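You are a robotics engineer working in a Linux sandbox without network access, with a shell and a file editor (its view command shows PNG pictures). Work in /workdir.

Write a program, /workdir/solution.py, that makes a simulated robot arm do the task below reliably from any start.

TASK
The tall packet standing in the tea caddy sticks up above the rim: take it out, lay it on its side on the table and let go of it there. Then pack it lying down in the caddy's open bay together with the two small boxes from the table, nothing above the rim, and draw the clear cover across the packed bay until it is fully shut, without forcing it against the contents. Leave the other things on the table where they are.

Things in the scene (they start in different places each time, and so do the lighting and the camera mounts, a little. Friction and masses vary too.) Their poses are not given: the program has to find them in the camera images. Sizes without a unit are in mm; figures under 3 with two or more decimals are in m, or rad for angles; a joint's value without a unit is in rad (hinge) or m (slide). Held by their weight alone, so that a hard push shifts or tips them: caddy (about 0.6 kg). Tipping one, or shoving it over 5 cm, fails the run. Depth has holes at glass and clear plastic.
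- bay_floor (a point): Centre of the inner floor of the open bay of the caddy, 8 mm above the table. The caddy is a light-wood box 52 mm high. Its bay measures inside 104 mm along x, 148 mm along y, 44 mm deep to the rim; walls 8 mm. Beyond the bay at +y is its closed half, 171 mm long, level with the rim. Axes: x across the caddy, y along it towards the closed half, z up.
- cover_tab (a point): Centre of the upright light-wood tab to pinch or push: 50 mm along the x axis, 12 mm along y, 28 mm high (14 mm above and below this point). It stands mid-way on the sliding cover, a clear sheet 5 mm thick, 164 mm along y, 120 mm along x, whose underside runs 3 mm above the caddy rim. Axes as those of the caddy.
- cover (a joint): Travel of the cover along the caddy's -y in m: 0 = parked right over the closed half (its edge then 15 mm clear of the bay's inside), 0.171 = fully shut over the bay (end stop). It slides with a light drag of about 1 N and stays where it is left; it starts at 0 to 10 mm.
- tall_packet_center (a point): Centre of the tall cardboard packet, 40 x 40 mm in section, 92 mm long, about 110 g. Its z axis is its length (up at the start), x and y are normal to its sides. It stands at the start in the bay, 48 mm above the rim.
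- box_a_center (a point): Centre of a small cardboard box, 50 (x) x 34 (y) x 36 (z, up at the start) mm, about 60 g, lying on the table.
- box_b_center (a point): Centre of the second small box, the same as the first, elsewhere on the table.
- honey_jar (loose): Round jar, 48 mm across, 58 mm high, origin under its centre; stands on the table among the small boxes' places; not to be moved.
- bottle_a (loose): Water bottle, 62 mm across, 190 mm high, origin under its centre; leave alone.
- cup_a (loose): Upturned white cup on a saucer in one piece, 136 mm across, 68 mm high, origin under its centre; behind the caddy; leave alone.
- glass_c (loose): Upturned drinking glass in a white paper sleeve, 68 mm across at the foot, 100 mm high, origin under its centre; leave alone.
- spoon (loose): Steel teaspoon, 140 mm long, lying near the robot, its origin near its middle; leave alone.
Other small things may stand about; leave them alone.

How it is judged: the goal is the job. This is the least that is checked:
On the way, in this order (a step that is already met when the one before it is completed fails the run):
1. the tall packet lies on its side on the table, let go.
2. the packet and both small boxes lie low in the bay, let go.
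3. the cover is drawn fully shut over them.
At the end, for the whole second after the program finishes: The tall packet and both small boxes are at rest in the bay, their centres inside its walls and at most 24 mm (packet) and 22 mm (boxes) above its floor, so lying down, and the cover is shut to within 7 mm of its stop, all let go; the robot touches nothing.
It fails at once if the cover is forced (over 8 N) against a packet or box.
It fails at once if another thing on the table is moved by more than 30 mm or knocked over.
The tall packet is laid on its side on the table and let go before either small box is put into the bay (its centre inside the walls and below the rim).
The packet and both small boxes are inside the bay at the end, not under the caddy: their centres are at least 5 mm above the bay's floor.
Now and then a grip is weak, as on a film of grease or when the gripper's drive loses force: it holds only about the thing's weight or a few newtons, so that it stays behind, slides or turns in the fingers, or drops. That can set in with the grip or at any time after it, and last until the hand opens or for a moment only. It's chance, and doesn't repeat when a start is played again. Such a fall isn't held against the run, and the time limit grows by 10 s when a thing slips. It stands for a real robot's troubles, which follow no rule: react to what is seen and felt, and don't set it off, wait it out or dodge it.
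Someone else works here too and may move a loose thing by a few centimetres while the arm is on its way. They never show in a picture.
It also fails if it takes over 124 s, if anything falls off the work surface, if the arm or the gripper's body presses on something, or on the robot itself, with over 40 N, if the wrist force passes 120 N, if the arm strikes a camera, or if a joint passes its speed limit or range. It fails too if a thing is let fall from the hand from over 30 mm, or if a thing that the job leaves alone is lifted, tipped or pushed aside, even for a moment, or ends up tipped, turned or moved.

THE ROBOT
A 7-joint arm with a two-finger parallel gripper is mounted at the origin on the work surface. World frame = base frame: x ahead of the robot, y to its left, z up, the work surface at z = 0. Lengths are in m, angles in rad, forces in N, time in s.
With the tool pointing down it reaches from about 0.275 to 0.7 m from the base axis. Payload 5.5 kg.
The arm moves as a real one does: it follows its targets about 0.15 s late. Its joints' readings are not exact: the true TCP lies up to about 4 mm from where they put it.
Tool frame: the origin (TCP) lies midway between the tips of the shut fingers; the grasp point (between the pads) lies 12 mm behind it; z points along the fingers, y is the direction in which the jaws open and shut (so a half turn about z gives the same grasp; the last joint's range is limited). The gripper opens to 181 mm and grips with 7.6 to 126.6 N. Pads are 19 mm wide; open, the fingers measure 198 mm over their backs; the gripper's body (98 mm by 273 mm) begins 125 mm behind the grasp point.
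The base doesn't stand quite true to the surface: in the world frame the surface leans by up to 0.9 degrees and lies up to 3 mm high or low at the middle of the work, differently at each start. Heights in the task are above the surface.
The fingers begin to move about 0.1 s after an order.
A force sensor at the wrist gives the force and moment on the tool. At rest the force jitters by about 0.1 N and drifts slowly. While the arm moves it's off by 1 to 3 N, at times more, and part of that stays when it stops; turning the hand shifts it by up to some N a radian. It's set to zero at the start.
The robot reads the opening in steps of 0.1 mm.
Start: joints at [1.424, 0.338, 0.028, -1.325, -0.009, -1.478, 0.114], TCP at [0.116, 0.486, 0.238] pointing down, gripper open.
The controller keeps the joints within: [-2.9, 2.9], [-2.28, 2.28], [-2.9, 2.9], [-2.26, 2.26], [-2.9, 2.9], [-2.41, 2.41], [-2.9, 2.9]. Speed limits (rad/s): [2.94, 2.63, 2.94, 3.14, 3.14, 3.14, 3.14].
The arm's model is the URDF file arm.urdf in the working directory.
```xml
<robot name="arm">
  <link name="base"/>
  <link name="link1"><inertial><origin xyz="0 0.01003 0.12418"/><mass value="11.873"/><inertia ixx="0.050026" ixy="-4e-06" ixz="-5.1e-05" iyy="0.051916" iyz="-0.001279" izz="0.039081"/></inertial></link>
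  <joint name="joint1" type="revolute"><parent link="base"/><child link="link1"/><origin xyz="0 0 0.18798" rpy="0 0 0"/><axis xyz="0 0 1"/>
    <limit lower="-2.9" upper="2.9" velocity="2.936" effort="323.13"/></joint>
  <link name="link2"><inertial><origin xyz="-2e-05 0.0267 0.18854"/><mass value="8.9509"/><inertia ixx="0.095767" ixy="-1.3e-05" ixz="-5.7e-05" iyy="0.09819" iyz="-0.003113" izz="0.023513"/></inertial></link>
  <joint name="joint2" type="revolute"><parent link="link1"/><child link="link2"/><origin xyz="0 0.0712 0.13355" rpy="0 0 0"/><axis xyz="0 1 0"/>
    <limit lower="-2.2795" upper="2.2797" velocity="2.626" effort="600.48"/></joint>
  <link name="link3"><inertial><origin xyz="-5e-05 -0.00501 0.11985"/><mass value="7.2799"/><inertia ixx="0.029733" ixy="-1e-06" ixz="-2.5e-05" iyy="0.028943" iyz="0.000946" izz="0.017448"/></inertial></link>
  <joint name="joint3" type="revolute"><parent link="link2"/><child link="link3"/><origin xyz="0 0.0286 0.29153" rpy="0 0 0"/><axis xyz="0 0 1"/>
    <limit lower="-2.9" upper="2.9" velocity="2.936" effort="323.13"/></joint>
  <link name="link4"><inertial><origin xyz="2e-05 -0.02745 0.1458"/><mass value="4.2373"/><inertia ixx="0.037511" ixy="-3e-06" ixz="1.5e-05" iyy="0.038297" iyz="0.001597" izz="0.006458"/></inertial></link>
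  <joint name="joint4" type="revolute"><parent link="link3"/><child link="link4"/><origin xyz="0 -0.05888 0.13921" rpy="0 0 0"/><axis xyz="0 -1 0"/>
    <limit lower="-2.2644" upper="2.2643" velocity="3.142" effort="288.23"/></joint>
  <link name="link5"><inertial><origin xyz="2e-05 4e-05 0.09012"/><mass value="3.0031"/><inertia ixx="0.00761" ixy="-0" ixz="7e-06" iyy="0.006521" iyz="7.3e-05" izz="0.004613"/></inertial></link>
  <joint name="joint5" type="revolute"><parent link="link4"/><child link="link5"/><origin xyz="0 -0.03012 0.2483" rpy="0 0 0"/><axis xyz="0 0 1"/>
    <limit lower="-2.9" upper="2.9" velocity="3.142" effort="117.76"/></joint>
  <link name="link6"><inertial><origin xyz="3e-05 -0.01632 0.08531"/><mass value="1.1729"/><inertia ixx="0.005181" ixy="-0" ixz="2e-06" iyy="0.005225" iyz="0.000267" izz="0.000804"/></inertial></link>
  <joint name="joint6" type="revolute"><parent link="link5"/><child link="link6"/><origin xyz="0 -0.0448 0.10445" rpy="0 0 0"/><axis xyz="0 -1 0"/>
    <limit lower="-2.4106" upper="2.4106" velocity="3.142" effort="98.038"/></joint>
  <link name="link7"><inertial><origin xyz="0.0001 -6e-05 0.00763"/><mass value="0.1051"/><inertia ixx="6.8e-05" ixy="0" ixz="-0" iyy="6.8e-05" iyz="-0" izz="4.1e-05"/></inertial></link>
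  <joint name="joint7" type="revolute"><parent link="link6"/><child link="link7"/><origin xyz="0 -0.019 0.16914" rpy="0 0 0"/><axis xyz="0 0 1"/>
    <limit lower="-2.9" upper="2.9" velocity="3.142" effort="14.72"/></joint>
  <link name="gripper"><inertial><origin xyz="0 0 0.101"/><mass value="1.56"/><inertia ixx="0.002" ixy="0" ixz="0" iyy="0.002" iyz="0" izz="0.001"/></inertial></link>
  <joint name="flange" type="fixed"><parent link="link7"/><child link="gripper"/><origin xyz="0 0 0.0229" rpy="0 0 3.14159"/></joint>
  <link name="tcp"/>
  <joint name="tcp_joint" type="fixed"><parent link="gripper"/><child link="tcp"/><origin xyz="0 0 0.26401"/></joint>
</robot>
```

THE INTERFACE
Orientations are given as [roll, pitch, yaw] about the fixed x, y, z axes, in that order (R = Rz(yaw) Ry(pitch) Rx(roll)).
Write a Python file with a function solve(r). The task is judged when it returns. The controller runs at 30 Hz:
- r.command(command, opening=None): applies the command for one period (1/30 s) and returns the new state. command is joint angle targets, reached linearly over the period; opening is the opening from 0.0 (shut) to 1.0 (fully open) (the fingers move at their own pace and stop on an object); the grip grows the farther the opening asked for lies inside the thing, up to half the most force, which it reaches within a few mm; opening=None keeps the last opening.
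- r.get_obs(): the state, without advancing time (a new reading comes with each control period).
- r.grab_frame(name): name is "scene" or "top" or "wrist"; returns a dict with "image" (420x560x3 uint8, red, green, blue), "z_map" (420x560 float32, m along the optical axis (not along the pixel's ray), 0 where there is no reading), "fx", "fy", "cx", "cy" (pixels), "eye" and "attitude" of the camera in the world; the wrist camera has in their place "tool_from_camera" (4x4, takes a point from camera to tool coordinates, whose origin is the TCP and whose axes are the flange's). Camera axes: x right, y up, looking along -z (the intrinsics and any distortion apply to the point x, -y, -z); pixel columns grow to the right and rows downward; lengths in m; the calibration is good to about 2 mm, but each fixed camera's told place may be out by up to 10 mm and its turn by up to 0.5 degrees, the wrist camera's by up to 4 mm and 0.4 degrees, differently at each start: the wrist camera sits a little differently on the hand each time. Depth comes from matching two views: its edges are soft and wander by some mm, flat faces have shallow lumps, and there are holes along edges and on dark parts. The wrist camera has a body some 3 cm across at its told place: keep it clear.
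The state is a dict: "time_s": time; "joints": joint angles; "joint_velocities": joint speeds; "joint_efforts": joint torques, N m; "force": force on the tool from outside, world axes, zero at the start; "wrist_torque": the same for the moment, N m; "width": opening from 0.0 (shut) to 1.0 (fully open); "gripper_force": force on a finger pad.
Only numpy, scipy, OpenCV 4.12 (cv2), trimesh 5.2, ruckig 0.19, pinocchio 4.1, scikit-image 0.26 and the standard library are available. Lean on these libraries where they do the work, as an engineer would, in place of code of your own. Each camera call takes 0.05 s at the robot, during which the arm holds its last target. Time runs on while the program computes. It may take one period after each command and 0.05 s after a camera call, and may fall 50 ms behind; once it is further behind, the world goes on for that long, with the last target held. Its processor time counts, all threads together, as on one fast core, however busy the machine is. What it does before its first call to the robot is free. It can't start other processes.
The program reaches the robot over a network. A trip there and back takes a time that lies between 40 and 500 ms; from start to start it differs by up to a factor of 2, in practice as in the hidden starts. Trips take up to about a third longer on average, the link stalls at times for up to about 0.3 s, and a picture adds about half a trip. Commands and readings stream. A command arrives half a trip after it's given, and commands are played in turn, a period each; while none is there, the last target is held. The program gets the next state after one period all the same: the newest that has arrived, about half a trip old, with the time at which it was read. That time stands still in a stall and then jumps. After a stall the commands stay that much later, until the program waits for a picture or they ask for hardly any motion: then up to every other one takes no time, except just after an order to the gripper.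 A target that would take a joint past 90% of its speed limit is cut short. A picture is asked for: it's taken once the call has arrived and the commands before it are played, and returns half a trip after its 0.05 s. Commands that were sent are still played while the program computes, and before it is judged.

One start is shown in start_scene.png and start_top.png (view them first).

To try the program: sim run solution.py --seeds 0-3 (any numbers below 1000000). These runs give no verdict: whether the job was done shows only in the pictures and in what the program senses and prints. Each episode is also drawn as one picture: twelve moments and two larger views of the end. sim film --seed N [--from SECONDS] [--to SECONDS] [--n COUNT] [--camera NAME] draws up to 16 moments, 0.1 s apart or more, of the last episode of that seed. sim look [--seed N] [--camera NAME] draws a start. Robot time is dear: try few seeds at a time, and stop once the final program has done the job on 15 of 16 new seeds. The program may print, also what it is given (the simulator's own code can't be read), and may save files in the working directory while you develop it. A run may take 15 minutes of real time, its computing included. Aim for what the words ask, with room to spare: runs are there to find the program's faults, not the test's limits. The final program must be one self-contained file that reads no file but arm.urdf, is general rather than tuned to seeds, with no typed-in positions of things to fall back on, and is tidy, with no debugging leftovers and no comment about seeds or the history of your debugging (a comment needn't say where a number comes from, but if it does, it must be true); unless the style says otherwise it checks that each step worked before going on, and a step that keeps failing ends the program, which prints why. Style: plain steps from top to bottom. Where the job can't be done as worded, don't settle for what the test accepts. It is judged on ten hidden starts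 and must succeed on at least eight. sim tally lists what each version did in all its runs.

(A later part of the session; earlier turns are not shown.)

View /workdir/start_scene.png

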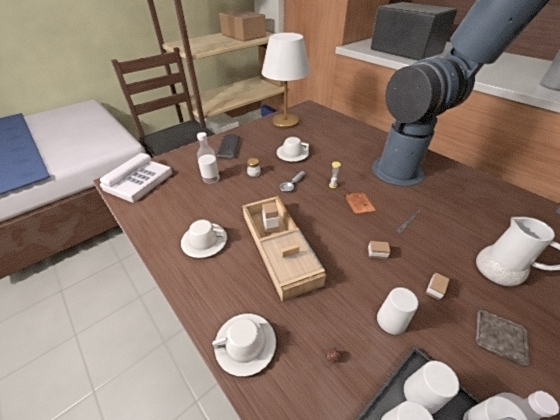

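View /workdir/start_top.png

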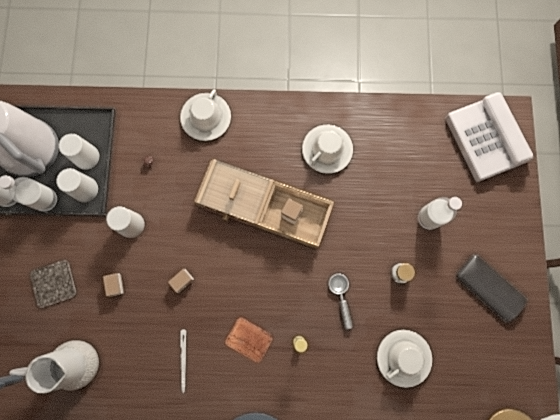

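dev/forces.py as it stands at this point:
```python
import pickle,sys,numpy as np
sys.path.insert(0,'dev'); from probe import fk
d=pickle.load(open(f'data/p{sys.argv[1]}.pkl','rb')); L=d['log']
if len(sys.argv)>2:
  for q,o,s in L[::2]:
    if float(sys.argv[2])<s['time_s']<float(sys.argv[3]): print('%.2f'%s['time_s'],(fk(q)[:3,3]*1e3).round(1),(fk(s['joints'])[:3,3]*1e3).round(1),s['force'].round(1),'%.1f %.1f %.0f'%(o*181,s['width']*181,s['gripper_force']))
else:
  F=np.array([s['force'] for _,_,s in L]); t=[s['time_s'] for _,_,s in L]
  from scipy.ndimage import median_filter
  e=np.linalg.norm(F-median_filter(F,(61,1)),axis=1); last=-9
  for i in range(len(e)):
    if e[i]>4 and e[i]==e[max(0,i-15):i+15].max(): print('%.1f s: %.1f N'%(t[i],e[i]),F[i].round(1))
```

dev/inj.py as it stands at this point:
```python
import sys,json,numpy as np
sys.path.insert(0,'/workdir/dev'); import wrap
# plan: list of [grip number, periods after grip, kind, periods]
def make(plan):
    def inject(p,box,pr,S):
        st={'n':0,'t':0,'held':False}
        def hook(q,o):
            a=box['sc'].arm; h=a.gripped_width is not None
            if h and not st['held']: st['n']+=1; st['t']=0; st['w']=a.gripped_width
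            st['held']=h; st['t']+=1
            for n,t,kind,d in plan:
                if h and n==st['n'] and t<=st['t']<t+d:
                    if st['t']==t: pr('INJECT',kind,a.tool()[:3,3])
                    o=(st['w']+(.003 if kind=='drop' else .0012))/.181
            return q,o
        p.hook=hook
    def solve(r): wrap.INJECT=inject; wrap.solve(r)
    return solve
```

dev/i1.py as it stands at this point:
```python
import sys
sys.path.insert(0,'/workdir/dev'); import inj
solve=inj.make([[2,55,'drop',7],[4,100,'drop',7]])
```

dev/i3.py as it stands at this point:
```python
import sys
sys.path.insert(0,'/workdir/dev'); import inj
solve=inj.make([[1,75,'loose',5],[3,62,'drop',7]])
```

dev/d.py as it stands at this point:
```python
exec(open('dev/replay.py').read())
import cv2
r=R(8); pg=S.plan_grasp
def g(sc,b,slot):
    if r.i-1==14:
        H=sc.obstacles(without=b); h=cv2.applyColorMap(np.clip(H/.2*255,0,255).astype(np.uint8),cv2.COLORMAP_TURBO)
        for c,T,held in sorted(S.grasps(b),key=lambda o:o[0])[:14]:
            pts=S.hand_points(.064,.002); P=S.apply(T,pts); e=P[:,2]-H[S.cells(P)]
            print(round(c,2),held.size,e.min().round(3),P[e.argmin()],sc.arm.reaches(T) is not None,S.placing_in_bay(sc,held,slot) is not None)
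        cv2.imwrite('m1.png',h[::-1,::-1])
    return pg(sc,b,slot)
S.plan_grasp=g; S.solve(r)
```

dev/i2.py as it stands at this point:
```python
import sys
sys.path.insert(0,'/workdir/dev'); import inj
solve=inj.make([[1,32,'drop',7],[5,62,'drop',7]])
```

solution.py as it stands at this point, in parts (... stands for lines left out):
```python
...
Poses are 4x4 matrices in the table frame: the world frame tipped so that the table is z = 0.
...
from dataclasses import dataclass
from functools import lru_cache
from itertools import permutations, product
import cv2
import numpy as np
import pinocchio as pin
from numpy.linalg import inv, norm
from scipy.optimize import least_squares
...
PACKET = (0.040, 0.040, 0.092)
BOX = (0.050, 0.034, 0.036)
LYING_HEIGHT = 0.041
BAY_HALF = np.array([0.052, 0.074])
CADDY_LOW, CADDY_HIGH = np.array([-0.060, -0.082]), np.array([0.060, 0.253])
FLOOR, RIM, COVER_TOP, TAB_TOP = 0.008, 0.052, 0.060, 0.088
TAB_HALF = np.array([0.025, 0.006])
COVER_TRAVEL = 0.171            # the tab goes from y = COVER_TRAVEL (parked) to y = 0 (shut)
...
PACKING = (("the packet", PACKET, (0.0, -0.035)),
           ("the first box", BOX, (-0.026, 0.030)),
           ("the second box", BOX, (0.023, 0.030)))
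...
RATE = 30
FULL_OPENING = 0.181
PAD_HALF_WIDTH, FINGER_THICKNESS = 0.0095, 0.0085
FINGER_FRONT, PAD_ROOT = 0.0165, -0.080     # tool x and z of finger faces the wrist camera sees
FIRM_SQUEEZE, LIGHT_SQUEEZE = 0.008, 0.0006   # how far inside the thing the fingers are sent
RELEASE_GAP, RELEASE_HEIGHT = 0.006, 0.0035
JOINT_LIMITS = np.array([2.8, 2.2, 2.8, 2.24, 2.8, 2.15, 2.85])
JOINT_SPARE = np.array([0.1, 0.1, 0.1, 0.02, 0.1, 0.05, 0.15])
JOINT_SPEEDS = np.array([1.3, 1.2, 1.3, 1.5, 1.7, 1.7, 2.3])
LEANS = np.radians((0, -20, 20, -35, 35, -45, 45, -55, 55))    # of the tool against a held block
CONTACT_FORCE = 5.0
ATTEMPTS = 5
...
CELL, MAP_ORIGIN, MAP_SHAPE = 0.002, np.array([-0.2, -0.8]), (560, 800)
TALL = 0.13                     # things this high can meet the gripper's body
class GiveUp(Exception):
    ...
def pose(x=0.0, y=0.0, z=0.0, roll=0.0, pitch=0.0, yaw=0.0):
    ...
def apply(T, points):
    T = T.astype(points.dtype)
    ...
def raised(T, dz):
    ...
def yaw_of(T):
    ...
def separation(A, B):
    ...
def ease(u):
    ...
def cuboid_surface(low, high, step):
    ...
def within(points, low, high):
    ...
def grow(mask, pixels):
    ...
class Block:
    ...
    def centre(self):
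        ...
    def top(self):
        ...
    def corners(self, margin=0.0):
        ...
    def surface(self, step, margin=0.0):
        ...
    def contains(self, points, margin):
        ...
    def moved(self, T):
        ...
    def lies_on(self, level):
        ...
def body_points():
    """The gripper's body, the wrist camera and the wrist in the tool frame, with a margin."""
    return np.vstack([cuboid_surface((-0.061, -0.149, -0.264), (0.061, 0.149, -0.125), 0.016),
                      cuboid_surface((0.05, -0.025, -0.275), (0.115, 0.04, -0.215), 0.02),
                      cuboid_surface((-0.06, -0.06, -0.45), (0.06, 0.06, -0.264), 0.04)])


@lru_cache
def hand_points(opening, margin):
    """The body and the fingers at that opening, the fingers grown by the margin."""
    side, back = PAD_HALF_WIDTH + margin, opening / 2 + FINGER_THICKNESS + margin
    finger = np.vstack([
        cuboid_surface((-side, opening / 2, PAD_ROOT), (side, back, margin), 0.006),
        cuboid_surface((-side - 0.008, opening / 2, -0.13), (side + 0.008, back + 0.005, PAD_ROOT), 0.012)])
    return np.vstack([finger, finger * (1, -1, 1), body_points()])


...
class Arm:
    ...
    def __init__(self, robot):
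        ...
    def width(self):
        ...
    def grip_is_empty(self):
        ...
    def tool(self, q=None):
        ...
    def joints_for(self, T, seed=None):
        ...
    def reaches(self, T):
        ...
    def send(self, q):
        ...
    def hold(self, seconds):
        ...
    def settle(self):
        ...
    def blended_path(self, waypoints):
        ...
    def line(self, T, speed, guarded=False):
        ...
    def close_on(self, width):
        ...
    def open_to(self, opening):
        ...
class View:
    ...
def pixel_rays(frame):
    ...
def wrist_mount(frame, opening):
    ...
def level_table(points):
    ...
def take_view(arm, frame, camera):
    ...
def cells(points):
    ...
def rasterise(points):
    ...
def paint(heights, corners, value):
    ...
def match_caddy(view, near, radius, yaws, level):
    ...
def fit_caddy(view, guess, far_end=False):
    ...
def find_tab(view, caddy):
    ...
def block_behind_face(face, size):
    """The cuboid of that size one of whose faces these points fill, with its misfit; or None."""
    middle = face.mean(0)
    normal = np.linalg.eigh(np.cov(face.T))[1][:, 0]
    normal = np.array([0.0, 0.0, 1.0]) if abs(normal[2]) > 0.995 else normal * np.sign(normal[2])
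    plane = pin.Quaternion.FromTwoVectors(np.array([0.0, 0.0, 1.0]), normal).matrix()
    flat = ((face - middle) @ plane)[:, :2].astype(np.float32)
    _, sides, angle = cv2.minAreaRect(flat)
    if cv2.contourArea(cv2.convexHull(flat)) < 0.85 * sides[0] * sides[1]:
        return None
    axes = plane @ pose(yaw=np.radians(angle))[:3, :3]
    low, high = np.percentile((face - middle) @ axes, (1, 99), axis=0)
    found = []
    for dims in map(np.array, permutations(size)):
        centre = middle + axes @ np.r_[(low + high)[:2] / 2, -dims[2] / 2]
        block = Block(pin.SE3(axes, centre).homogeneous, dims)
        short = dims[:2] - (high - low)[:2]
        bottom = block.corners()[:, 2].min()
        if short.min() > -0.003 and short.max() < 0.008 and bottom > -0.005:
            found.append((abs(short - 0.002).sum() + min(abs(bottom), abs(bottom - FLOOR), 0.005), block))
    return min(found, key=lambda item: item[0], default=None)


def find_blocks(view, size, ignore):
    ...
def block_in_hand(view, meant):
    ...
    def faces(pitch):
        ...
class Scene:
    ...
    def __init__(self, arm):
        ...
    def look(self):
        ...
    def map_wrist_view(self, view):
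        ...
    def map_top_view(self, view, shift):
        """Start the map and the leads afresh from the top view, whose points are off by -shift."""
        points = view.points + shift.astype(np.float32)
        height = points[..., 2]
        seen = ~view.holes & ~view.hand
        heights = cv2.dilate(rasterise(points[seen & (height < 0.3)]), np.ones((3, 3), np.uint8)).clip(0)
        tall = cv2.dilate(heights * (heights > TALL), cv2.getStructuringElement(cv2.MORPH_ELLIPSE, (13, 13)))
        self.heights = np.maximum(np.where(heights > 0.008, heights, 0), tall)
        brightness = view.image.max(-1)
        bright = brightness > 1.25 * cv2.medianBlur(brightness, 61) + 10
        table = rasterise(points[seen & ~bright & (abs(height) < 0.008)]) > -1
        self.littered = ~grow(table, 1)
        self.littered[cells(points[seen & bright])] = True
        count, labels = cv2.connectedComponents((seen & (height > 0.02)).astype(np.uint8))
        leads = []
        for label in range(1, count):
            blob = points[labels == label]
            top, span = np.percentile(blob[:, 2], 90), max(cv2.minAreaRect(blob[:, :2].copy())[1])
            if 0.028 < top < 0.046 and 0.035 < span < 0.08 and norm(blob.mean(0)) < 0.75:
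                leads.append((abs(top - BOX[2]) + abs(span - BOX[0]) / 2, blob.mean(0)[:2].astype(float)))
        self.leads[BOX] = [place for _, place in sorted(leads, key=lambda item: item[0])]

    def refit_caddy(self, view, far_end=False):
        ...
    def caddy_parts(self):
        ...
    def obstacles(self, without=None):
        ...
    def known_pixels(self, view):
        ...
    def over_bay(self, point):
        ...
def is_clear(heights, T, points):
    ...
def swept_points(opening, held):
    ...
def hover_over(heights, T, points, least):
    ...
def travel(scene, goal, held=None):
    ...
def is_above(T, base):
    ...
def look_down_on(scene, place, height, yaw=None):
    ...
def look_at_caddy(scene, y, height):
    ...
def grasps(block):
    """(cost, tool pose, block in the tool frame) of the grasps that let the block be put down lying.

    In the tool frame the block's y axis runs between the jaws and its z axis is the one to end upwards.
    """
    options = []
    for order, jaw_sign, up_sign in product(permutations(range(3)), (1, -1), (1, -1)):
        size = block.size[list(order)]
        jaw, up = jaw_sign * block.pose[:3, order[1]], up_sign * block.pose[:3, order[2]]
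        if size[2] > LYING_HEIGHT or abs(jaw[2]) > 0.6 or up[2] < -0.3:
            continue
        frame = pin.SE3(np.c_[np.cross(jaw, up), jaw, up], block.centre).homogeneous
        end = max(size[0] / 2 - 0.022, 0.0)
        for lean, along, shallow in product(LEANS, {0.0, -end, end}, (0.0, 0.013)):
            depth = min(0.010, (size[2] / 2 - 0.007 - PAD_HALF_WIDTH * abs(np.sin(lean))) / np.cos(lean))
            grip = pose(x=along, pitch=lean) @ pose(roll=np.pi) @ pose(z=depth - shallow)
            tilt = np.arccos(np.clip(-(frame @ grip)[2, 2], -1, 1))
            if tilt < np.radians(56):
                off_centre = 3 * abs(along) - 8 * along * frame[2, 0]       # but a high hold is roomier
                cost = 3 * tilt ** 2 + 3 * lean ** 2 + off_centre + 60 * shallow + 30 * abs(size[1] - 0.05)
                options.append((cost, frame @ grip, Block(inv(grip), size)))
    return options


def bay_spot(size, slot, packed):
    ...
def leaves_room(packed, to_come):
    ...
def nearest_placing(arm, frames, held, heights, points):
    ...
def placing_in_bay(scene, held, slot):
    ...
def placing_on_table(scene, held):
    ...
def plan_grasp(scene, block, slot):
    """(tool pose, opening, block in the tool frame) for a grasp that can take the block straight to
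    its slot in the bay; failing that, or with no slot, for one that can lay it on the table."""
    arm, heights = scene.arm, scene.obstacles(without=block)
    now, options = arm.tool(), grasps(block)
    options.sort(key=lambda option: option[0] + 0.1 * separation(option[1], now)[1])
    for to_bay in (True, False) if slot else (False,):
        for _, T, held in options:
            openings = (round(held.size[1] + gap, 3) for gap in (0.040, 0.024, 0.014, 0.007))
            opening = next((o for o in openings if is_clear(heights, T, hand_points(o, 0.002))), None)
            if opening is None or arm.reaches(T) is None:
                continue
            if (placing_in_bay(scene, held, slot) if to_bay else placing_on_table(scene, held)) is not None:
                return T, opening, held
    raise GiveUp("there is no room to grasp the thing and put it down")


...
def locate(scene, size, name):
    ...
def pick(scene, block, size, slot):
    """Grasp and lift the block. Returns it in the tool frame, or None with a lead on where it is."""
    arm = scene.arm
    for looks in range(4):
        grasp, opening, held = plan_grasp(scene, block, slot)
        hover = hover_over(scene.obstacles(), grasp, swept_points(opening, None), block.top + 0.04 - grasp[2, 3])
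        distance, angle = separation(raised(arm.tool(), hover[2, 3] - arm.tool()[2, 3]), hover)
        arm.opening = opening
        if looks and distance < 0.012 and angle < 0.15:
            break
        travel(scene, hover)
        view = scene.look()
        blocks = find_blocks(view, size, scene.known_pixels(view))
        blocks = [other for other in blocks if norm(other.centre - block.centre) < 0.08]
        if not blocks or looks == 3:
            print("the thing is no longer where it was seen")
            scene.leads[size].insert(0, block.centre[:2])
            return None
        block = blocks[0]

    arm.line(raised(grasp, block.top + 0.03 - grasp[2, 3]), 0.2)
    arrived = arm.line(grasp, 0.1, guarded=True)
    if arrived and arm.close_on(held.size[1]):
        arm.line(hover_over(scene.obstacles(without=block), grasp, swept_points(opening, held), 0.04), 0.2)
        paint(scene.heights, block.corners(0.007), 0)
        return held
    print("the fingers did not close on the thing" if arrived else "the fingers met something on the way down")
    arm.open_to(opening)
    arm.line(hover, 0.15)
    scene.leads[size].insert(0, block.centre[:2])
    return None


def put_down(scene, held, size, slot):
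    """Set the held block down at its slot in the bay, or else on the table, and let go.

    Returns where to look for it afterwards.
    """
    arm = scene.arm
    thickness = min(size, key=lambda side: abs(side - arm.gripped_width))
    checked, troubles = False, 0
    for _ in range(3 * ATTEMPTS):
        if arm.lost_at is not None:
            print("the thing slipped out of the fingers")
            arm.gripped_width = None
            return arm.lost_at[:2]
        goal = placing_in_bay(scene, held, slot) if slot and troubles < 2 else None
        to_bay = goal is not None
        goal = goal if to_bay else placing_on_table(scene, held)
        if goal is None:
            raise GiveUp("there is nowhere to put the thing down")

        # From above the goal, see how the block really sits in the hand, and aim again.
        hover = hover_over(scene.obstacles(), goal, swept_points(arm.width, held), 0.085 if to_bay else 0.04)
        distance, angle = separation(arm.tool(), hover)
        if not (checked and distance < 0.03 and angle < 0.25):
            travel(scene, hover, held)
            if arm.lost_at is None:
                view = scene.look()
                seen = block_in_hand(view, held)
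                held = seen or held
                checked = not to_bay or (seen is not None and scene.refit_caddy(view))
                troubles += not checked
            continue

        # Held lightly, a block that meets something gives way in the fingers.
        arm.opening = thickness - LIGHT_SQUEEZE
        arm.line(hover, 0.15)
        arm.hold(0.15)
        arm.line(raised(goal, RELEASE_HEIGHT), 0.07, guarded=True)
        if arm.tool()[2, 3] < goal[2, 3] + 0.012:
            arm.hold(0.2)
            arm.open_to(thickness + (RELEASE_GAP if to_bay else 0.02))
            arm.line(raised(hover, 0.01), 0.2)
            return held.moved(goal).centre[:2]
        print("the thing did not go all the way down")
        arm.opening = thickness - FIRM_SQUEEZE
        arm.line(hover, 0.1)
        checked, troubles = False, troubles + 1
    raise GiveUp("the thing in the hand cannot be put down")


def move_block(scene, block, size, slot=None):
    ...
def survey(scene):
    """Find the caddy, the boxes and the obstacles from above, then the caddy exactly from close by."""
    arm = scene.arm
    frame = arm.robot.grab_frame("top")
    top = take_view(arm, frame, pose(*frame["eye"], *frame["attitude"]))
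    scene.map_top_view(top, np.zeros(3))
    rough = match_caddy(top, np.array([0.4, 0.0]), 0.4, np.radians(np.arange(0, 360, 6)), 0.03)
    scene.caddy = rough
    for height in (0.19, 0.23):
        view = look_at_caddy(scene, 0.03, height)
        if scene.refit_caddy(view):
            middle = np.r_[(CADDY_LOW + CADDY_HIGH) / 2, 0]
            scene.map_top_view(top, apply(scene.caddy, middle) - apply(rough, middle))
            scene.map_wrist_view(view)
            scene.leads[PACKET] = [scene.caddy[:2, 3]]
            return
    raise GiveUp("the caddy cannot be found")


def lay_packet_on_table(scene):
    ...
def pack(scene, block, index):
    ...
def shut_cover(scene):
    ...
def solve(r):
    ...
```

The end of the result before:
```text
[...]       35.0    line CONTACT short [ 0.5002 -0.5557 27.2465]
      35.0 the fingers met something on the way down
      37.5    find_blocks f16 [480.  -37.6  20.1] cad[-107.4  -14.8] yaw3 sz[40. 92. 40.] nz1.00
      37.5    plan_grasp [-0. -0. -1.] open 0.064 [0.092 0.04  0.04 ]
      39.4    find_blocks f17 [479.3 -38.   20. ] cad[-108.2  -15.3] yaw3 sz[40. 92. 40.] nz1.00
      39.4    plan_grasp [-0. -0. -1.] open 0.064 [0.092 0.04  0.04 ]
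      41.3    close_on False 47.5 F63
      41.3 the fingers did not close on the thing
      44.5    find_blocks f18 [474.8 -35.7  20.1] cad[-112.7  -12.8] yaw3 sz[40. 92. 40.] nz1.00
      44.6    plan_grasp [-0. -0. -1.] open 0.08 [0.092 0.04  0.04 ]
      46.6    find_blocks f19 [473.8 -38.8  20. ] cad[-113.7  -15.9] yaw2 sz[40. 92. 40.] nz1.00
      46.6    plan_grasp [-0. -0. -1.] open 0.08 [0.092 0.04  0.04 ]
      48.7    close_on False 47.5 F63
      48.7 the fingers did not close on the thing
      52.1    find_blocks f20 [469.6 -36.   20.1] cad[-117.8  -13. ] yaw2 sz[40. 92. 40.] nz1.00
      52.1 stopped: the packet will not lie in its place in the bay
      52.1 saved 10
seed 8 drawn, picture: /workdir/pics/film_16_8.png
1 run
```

```bash
cd /workdir; python dev/forces.py 12; cat > dev/d.py <<'E'
exec(open('dev/replay.py').read())
import cv2
r=R(12); fb=S.find_blocks; bf=S.block_behind_face; ims=[]
def b(face,size):
    o=bf(face,size)
    if r.i-1 in (8,9,11,13): print(r.i-1,len(face),face.mean(0),np.array(cv2.minAreaRect(face[:,:2].astype('f4'))[1]),o is not None)
    return o
def f(v,size,ign):
    if r.i-1 in (9,11):
        h=cv2.applyColorMap(np.clip((v.points[...,2]-.02)/.04*255,0,255).astype(np.uint8),cv2.COLORMAP_TURBO); h[~v.solid]=0; h[v.hand]=255; h[ign]//=2; ims.append(np.vstack([v.image[...,::-1],h])); cv2.imwrite('m.png',cv2.resize(np.hstack(ims),None,fx=1.4,fy=1.4))
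    return fb(v,size,ign)
S.block_behind_face=b; S.find_blocks=f; S.solve(r)
E
python dev/d.py
```

View /workdir/m.png

```text
2.5 s: 5.3 N [ 3.5 -5.5  0. ]
39.0 s: 4.0 N [ 0.2 -0.6 -3.7]
43.2 s: 36.8 N [-8.8  3.1 35.2]
59.9 s: 4.6 N [ 2.8 -4.8 -0.7]
the packet lies on the table
the thing slipped out of the fingers
8 4244 [ 0.6206 -0.0578  0.0479] [0.0387 0.0887] True
8 867 [0.6529 0.1187 0.0874] [0.011  0.0481] False
9 5862 [ 0.622  -0.0579  0.0479] [0.0398 0.0868] False
the thing is no longer where it was seen
11 5849 [ 0.6222 -0.0585  0.0479] [0.0381 0.0876] True
the thing slipped out of the fingers
13 5950 [ 0.6213 -0.06    0.0479] [0.04  0.087] True
the packet lies in the bay
the first box lies in the bay
the second box lies in the bay
the cover is shut, 1.6 mm from its stop
```

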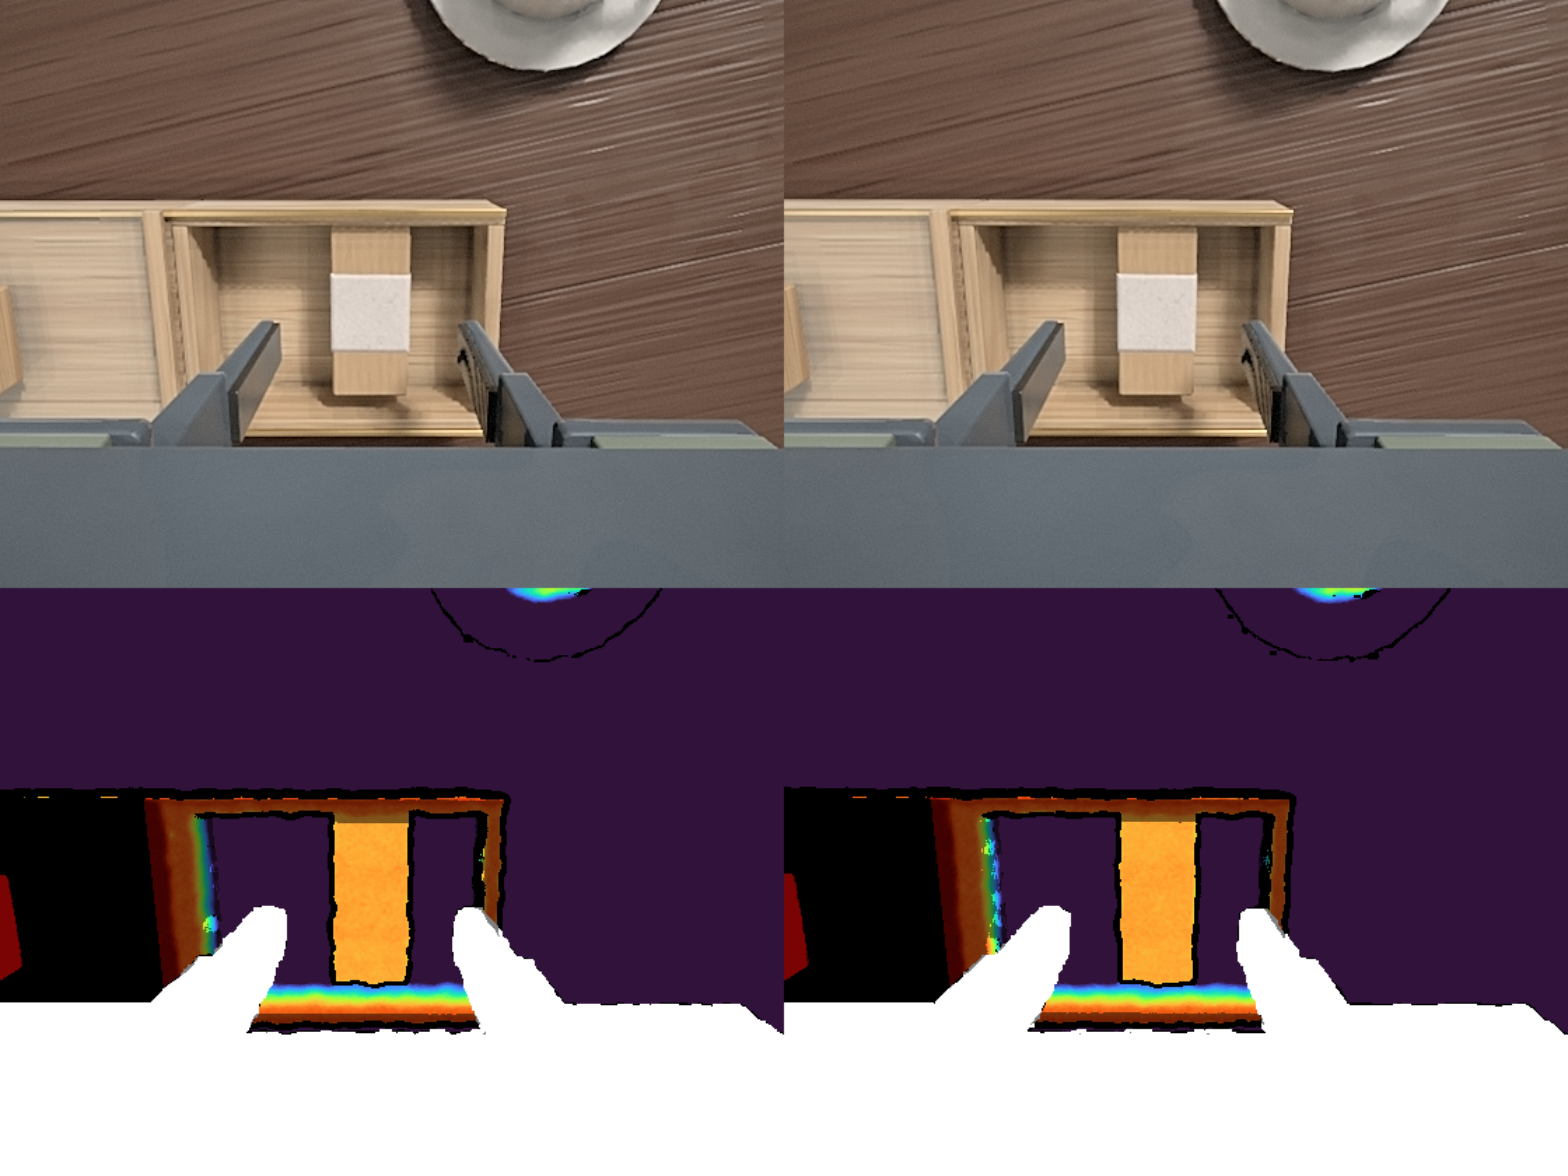

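```bash
cd /workdir; python - <<'E'
s=open('solution.py').read()
def rep(a,b):
    global s
    assert a in s,a
    s=s.replace(a,b)
rep('''def hand_points(opening, margin):
    """The body and the fingers at that opening, the fingers grown by the margin."""''','''def hand_points(opening, margin, closing=0.0):
    """The body, and the fingers grown by the margin as they close by that much from the opening."""''')
rep("cuboid_surface((-side, opening / 2, PAD_ROOT)","cuboid_surface((-side, (opening - closing) / 2, PAD_ROOT)")
rep('''            openings = (round(held.size[1] + gap, 3) for gap in (0.040, 0.024, 0.014, 0.007))
            opening = next((o for o in openings if is_clear(heights, T, hand_points(o, 0.002))), None)
            if opening is None or arm.reaches(T) is None:
                continue
''','''            gap = next((gap for gap in (0.040, 0.024, 0.014, 0.008)
                        if is_clear(heights, T, hand_points(held.size[1] + gap, 0.002, gap - 0.006))), None)
            if gap is None or arm.reaches(T) is None:
                continue
''')
rep("return T, opening, held","return T, held.size[1] + gap, held")
rep("axes, (1, 99), axis=0)","axes, (0.5, 99.5), axis=0)")
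rep("short.max() < 0.008 and","(short < 0.0065 + 0.05 * dims[:2]).all() and")
rep("if size[2] > LYING_HEIGHT or abs(jaw[2]) > 0.6 or up[2] < -0.3:","if abs(jaw[2]) > 0.6 or up[2] < -0.3:")
rep('''of the grasps that let the block be put down lying.
''','''of the grasps; those that leave it standing cost most.
''')
rep('''            depth = min(0.010, (size[2] / 2 - 0.007 - PAD_HALF_WIDTH * abs(np.sin(lean))) / np.cos(lean))
''','''            depth = min(0.010, (size[2] / 2 - 0.007 - PAD_HALF_WIDTH * abs(np.sin(lean))) / np.cos(lean),
                        0.03 - size[2] / 2)
''')
rep("options.append((cost, frame","options.append((cost + 10 * (size[2] > LYING_HEIGHT), frame")
rep('''        view = scene.look()
        blocks = find_blocks(view, size, scene.known_pixels(view))
        blocks = [other''','''        view = scene.look()
        if view.tool[2, 2] < -0.95 and norm(block.centre[:2] - scene.caddy[:2, 3]) < 0.13:
            scene.refit_caddy(view)
        blocks = find_blocks(view, size, scene.known_pixels(view))
        blocks = [other''')
rep('print("the thing is no longer where it was seen")','print("the thing is not where the hand was aimed")')
rep('''            if 0.028 < top < 0.046 and 0.035 < span < 0.08 and norm(blob.mean(0)) < 0.75:
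                leads.append((abs(top - BOX[2]) + abs(span - BOX[0]) / 2, blob.mean(0)[:2].astype(float)))
''','''            place = blob.mean(0)[:2].astype(float)
            if 0.028 < top < 0.046 and 0.035 < span < 0.08 and place[0] > 0.15 and norm(place) < 0.75:
                leads.append((abs(top - BOX[2]) + abs(span - BOX[0]) / 2, place))
''')
rep('''            scene.leads[PACKET] =''','''            scene.tab = find_tab(view, scene.caddy) or scene.tab
            scene.leads[PACKET] =''')
open('solution.py','w').write(s)
E
mk(){ printf "import sys\nsys.path.insert(0,'/workdir/dev'); import inj\nsolve=inj.make($2)\n" > dev/$1.py; }
mk i1 "[[3,50,'drop',7],[5,48,'drop',7]]"; mk i2 "[[2,40,'drop',7],[5,105,'drop',7]]"; mk i3 "[[1,75,'loose',5]]"
sim run dev/i1.py --seeds 9 > o1 & sim run dev/i2.py --seeds 10 > o2 & sim run dev/i3.py --seeds 8 > o3 & wait; cat o1 o2 o3 | grep -v fit_caddy.\\[
```

```text
seed 9: ran (5.76 s, 0.33 s of it while the program computed)
  peaks (forces smoothed over 0.04 s; joint_speed as a share of its limit): {'wrist_N': 2.65, 'joint_speed': 0.43}
  printed:
       3.0    wrist_mount [ 0.87   -1.1807  1.0029]
       3.0    fit_caddy none
       4.3    fit_caddy none
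       4.3 stopped: the caddy cannot be found
       4.3 saved 13
seed 9 drawn, picture: /workdir/pics/film_18_9.png
1 run
seed 10: stopped at 59.08 s: the force at the wrist passed 120 N (59.08 s, 1.0 s of it while the program computed)
  peaks (forces smoothed over 0.04 s; joint_speed as a share of its limit): {'wrist_N': 125.5, 'joint_speed': 0.71}
  printed:
       3.3    wrist_mount [ 3.2878  3.0962 -2.7146]
       4.6    find_blocks f2 [ 620.5 -137.7   53.8] cad[  1.9 -27.1] yaw30 sz[40. 40. 92.] nz1.00
       4.6    plan_grasp [ 0.18 -0.68 -0.71] open 0.08 [0.092 0.04  0.04 ]
       6.9    find_blocks f3 [ 619.3 -137.7   53.9] cad[  0.7 -27.4] yaw28 sz[40. 40. 92.] nz1.00
       6.9    plan_grasp [ 0.16 -0.69 -0.71] open 0.08 [0.092 0.04  0.04 ]
       9.0    close_on True 39.5 F63
      12.4    block_in_hand f4 d[ 1.9  0.  -1.2] ang 0.5 [0.092 0.04  0.04 ]
      17.9    find_blocks f5 [479.4 -57.6  19.9] cad[-155.6   12.5] yaw75 sz[92. 40. 40.] nz1.00
      17.9 the packet lies on the table
      17.9    plan_grasp [ 0. -0. -1.] open 0.08 [0.092 0.04  0.04 ]
      19.6    find_blocks f6 [479.2 -57.4  19.7] cad[-155.7   12.6] yaw76 sz[92. 40. 40.] nz1.00
      19.7    plan_grasp [ 0. -0. -1.] open 0.08 [0.092 0.04  0.04 ]
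      21.8    close_on True 39.5 F63
      23.1 INJECT drop [ 0.5656 -0.1032  0.1197]
      23.8 the thing slipped out of the fingers
      25.0    find_blocks f7 [656.1 -90.9  53.8] cad[24.  27.7] yaw93 sz[40. 40. 92.] nz0.68 | [658.6 -90.7  54.8] cad[26.3 28.6] yaw93 sz[40. 92. 40.] nz0.75
      25.0    plan_grasp [ 0.13 -0.03 -0.99] open 0.08 [0.092 0.04  0.04 ]
      26.2    find_blocks f8 [658.2 -90.7  53.9] cad[16.8 29.2] yaw90 sz[40. 40. 92.] nz0.67 | [660.3 -90.5  54.5] cad[18.8 29.8] yaw90 sz[40. 92. 40.] nz0.75
      26.3    plan_grasp [ 0.11 -0.04 -0.99] open 0.08 [0.092 0.04  0.04 ]
      28.6    close_on True 39.5 F63
      31.1    block_in_hand f9 d[ 0.2 -0.   0.8] ang 0.5 [0.092 0.04  0.04 ]
      36.8    find_blocks f10 [478.4 -81.6  19.9] cad[-160.2   -4.1] yaw74 sz[92. 40. 40.] nz1.00
      36.8    plan_grasp [ 0. -0. -1.] open 0.08 [0.092 0.04  0.04 ]
      38.6    find_blocks f11 [479.  -80.4  19.8] cad[-159.9   -2.8] yaw73 sz[92. 40. 40.] nz1.00
      38.6    plan_grasp [ 0. -0. -1.] open 0.08 [0.092 0.04  0.04 ]
      40.8    close_on True 39.5 F63
      43.4    block_in_hand f12 d[-1.2 -0.   0.1] ang 0.0 [0.092 0.04  0.04 ]
      48.6    find_blocks f13 [ 616.5 -144.5   27.9] cad[  0.5 -34.8] yaw91 sz[40. 92. 40.] nz1.00
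      48.6 the packet lies in the bay
      50.3    find_blocks f14 [ 426.6 -310.    17.8] cad[-137.3 -245.7] yaw77 sz[34. 50. 36.] nz1.00
      50.3    plan_grasp [-0.  0. -1.] open 0.09 [0.034 0.05  0.036]
      52.2    find_blocks f15 [ 424.4 -312.3   17.9] cad[-138.8 -248.5] yaw76 sz[34. 50. 36.] nz1.00
      52.2    plan_grasp [-0.  0. -1.] open 0.09 [0.034 0.05  0.036]
      54.4    close_on True 49.5 F63
      56.8    block_in_hand f16 d[-0.3  0.  -1.1] ang 0.0 [0.034 0.05  0.036]
      58.2 INJECT drop [ 0.6094 -0.0762  0.0615]
seed 10 drawn, picture: /workdir/pics/film_19_10.png
1 run
seed 8: ran (90.87 s, 1.59 s of it while the program computed)
  peaks (forces smoothed over 0.04 s; joint_speed as a share of its limit): {'wrist_N': 4.32, 'joint_speed': 0.71}; upsets: ['box_a was moved 16 mm at 58.7 s']
  printed:
       3.2    wrist_mount [ 2.3948  1.9731 -0.3055]
       4.5    find_blocks f2 [601.8 -30.2  54. ] cad[ 14.7 -10.4] yaw79 sz[40. 40. 92.] nz1.00
       4.6    plan_grasp [ 0.11  0.7  -0.71] open 0.08 [0.092 0.04  0.04 ]
       7.0    find_blocks f3 [603.  -30.4  54.1] cad[ 15.8 -10.6] yaw78 sz[40. 40. 92.] nz1.00
       7.0    plan_grasp [ 0.12  0.7  -0.71] open 0.08 [0.092 0.04  0.04 ]
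       9.1    close_on True 39.5 F63
      11.5 INJECT loose [ 0.4515 -0.0193  0.1537]
      13.1    block_in_hand f4 none
      13.1 the thing slipped out of the fingers
      14.9    find_blocks f5 [479.7  15.9  45.9] cad[-106.2   39. ] yaw32 sz[40. 40. 92.] nz1.00
      14.9    plan_grasp [ 0.39 -0.59 -0.71] open 0.08 [0.092 0.04  0.04 ]
      17.5    find_blocks f6 [478.6  16.6  46.1] cad[-107.3   39.7] yaw31 sz[40. 40. 92.] nz1.00
      17.6    plan_grasp [ 0.38 -0.59 -0.71] open 0.08 [0.092 0.04  0.04 ]
      19.8    close_on True 39.5 F63
      23.7    block_in_hand f7 d[ 0.7  0.  -0.2] ang 0.5 [0.092 0.04  0.04 ]
      29.5    find_blocks f8 [438.3 -18.7  20.1] cad[-148.5    5.4] yaw88 sz[92. 40. 40.] nz1.00
      29.5 the packet lies on the table
      29.5    plan_grasp [-0.  0. -1.] open 0.08 [0.092 0.04  0.04 ]
      31.6    find_blocks f9 [438.2 -19.   19.9] cad[-148.6    5.2] yaw88 sz[92. 40. 40.] nz1.00
      31.6    plan_grasp [-0.  0. -1.] open 0.08 [0.092 0.04  0.04 ]
      33.8    close_on True 39.5 F63
      36.7    block_in_hand f10 d[-0.2  0.  -0. ] ang 0.0 [0.092 0.04  0.04 ]
      42.2    find_blocks f11 [586.7 -55.4  28. ] cad[  0.6 -35.3] yaw-0 sz[92. 40. 40.] nz1.00
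      42.2 the packet lies in the bay
      44.1    find_blocks f12 [392.  349.7  18. ] cad[-186.8  373.3] yaw75 sz[34. 50. 36.] nz1.00
      44.2    plan_grasp [ 0. -0. -1.] open 0.09 [0.034 0.05  0.036]
      45.8    find_blocks f13 [391.4 350.8  17.9] cad[-187.3  374.4] yaw75 sz[34. 50. 36.] nz1.00
      45.8    plan_grasp [ 0. -0. -1.] open 0.09 [0.034 0.05  0.036]
      48.1    close_on True 49.5 F63
      50.8    block_in_hand f14 d[ 0.2  0.  -1.3] ang 0.5 [0.034 0.05  0.036]
      56.2    find_blocks f15 [558.4   7.2  26. ] cad[-28.9  28.1] yaw88 sz[50. 34. 36.] nz1.00
      56.2 the first box lies in the bay
      58.0    find_blocks f16 [ 404.6 -338.7   17.8] cad[-191.6 -313.7] yaw45 sz[34. 50. 36.] nz1.00
      58.0    plan_grasp [ 0. -0. -1.] open 0.09 [0.034 0.05  0.036]
      60.1    find_blocks f17 [ 416.1 -326.7   17.9] cad[-179.9 -301.9] yaw45 sz[34. 50. 36.] nz1.00
      60.1    plan_grasp [ 0. -0. -1.] open 0.09 [0.034 0.05  0.036]
      61.0    find_blocks f18 [ 417.  -325.6   17.9] cad[-179.  -300.9] yaw43 sz[34. 50. 36.] nz1.00
      61.1    plan_grasp [ 0. -0. -1.] open 0.09 [0.034 0.05  0.036]
      63.1    close_on True 49.6 F63
      65.0 the thing slipped out of the fingers
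      66.9    find_blocks f19 [ 408.  -323.5   17.9] cad[-187.9 -298.5] yaw41 sz[34. 50. 36.] nz1.00
      66.9    plan_grasp [ 0. -0. -1.] open 0.09 [0.034 0.05  0.036]
      68.8    find_blocks f20 [ 410.3 -324.7   18. ] cad[-185.6 -299.8] yaw42 sz[34. 50. 36.] nz1.00
      68.9    plan_grasp [ 0. -0. -1.] open 0.09 [0.034 0.05  0.036]
      71.0    close_on True 49.5 F63
      73.3    block_in_hand f21 d[ 0.5  0.  -1.2] ang 0.5 [0.034 0.05  0.036]
      78.7    find_blocks f22 [608.    9.   25.9] cad[22.4 28.7] yaw-1 sz[34. 50. 36.] nz1.00
      78.7 the second box lies in the bay
      89.3 the cover is shut, -0.3 mm from its stop
      89.3 saved 14
seed 8 drawn, picture: /workdir/pics/film_20_8.png
1 run
```

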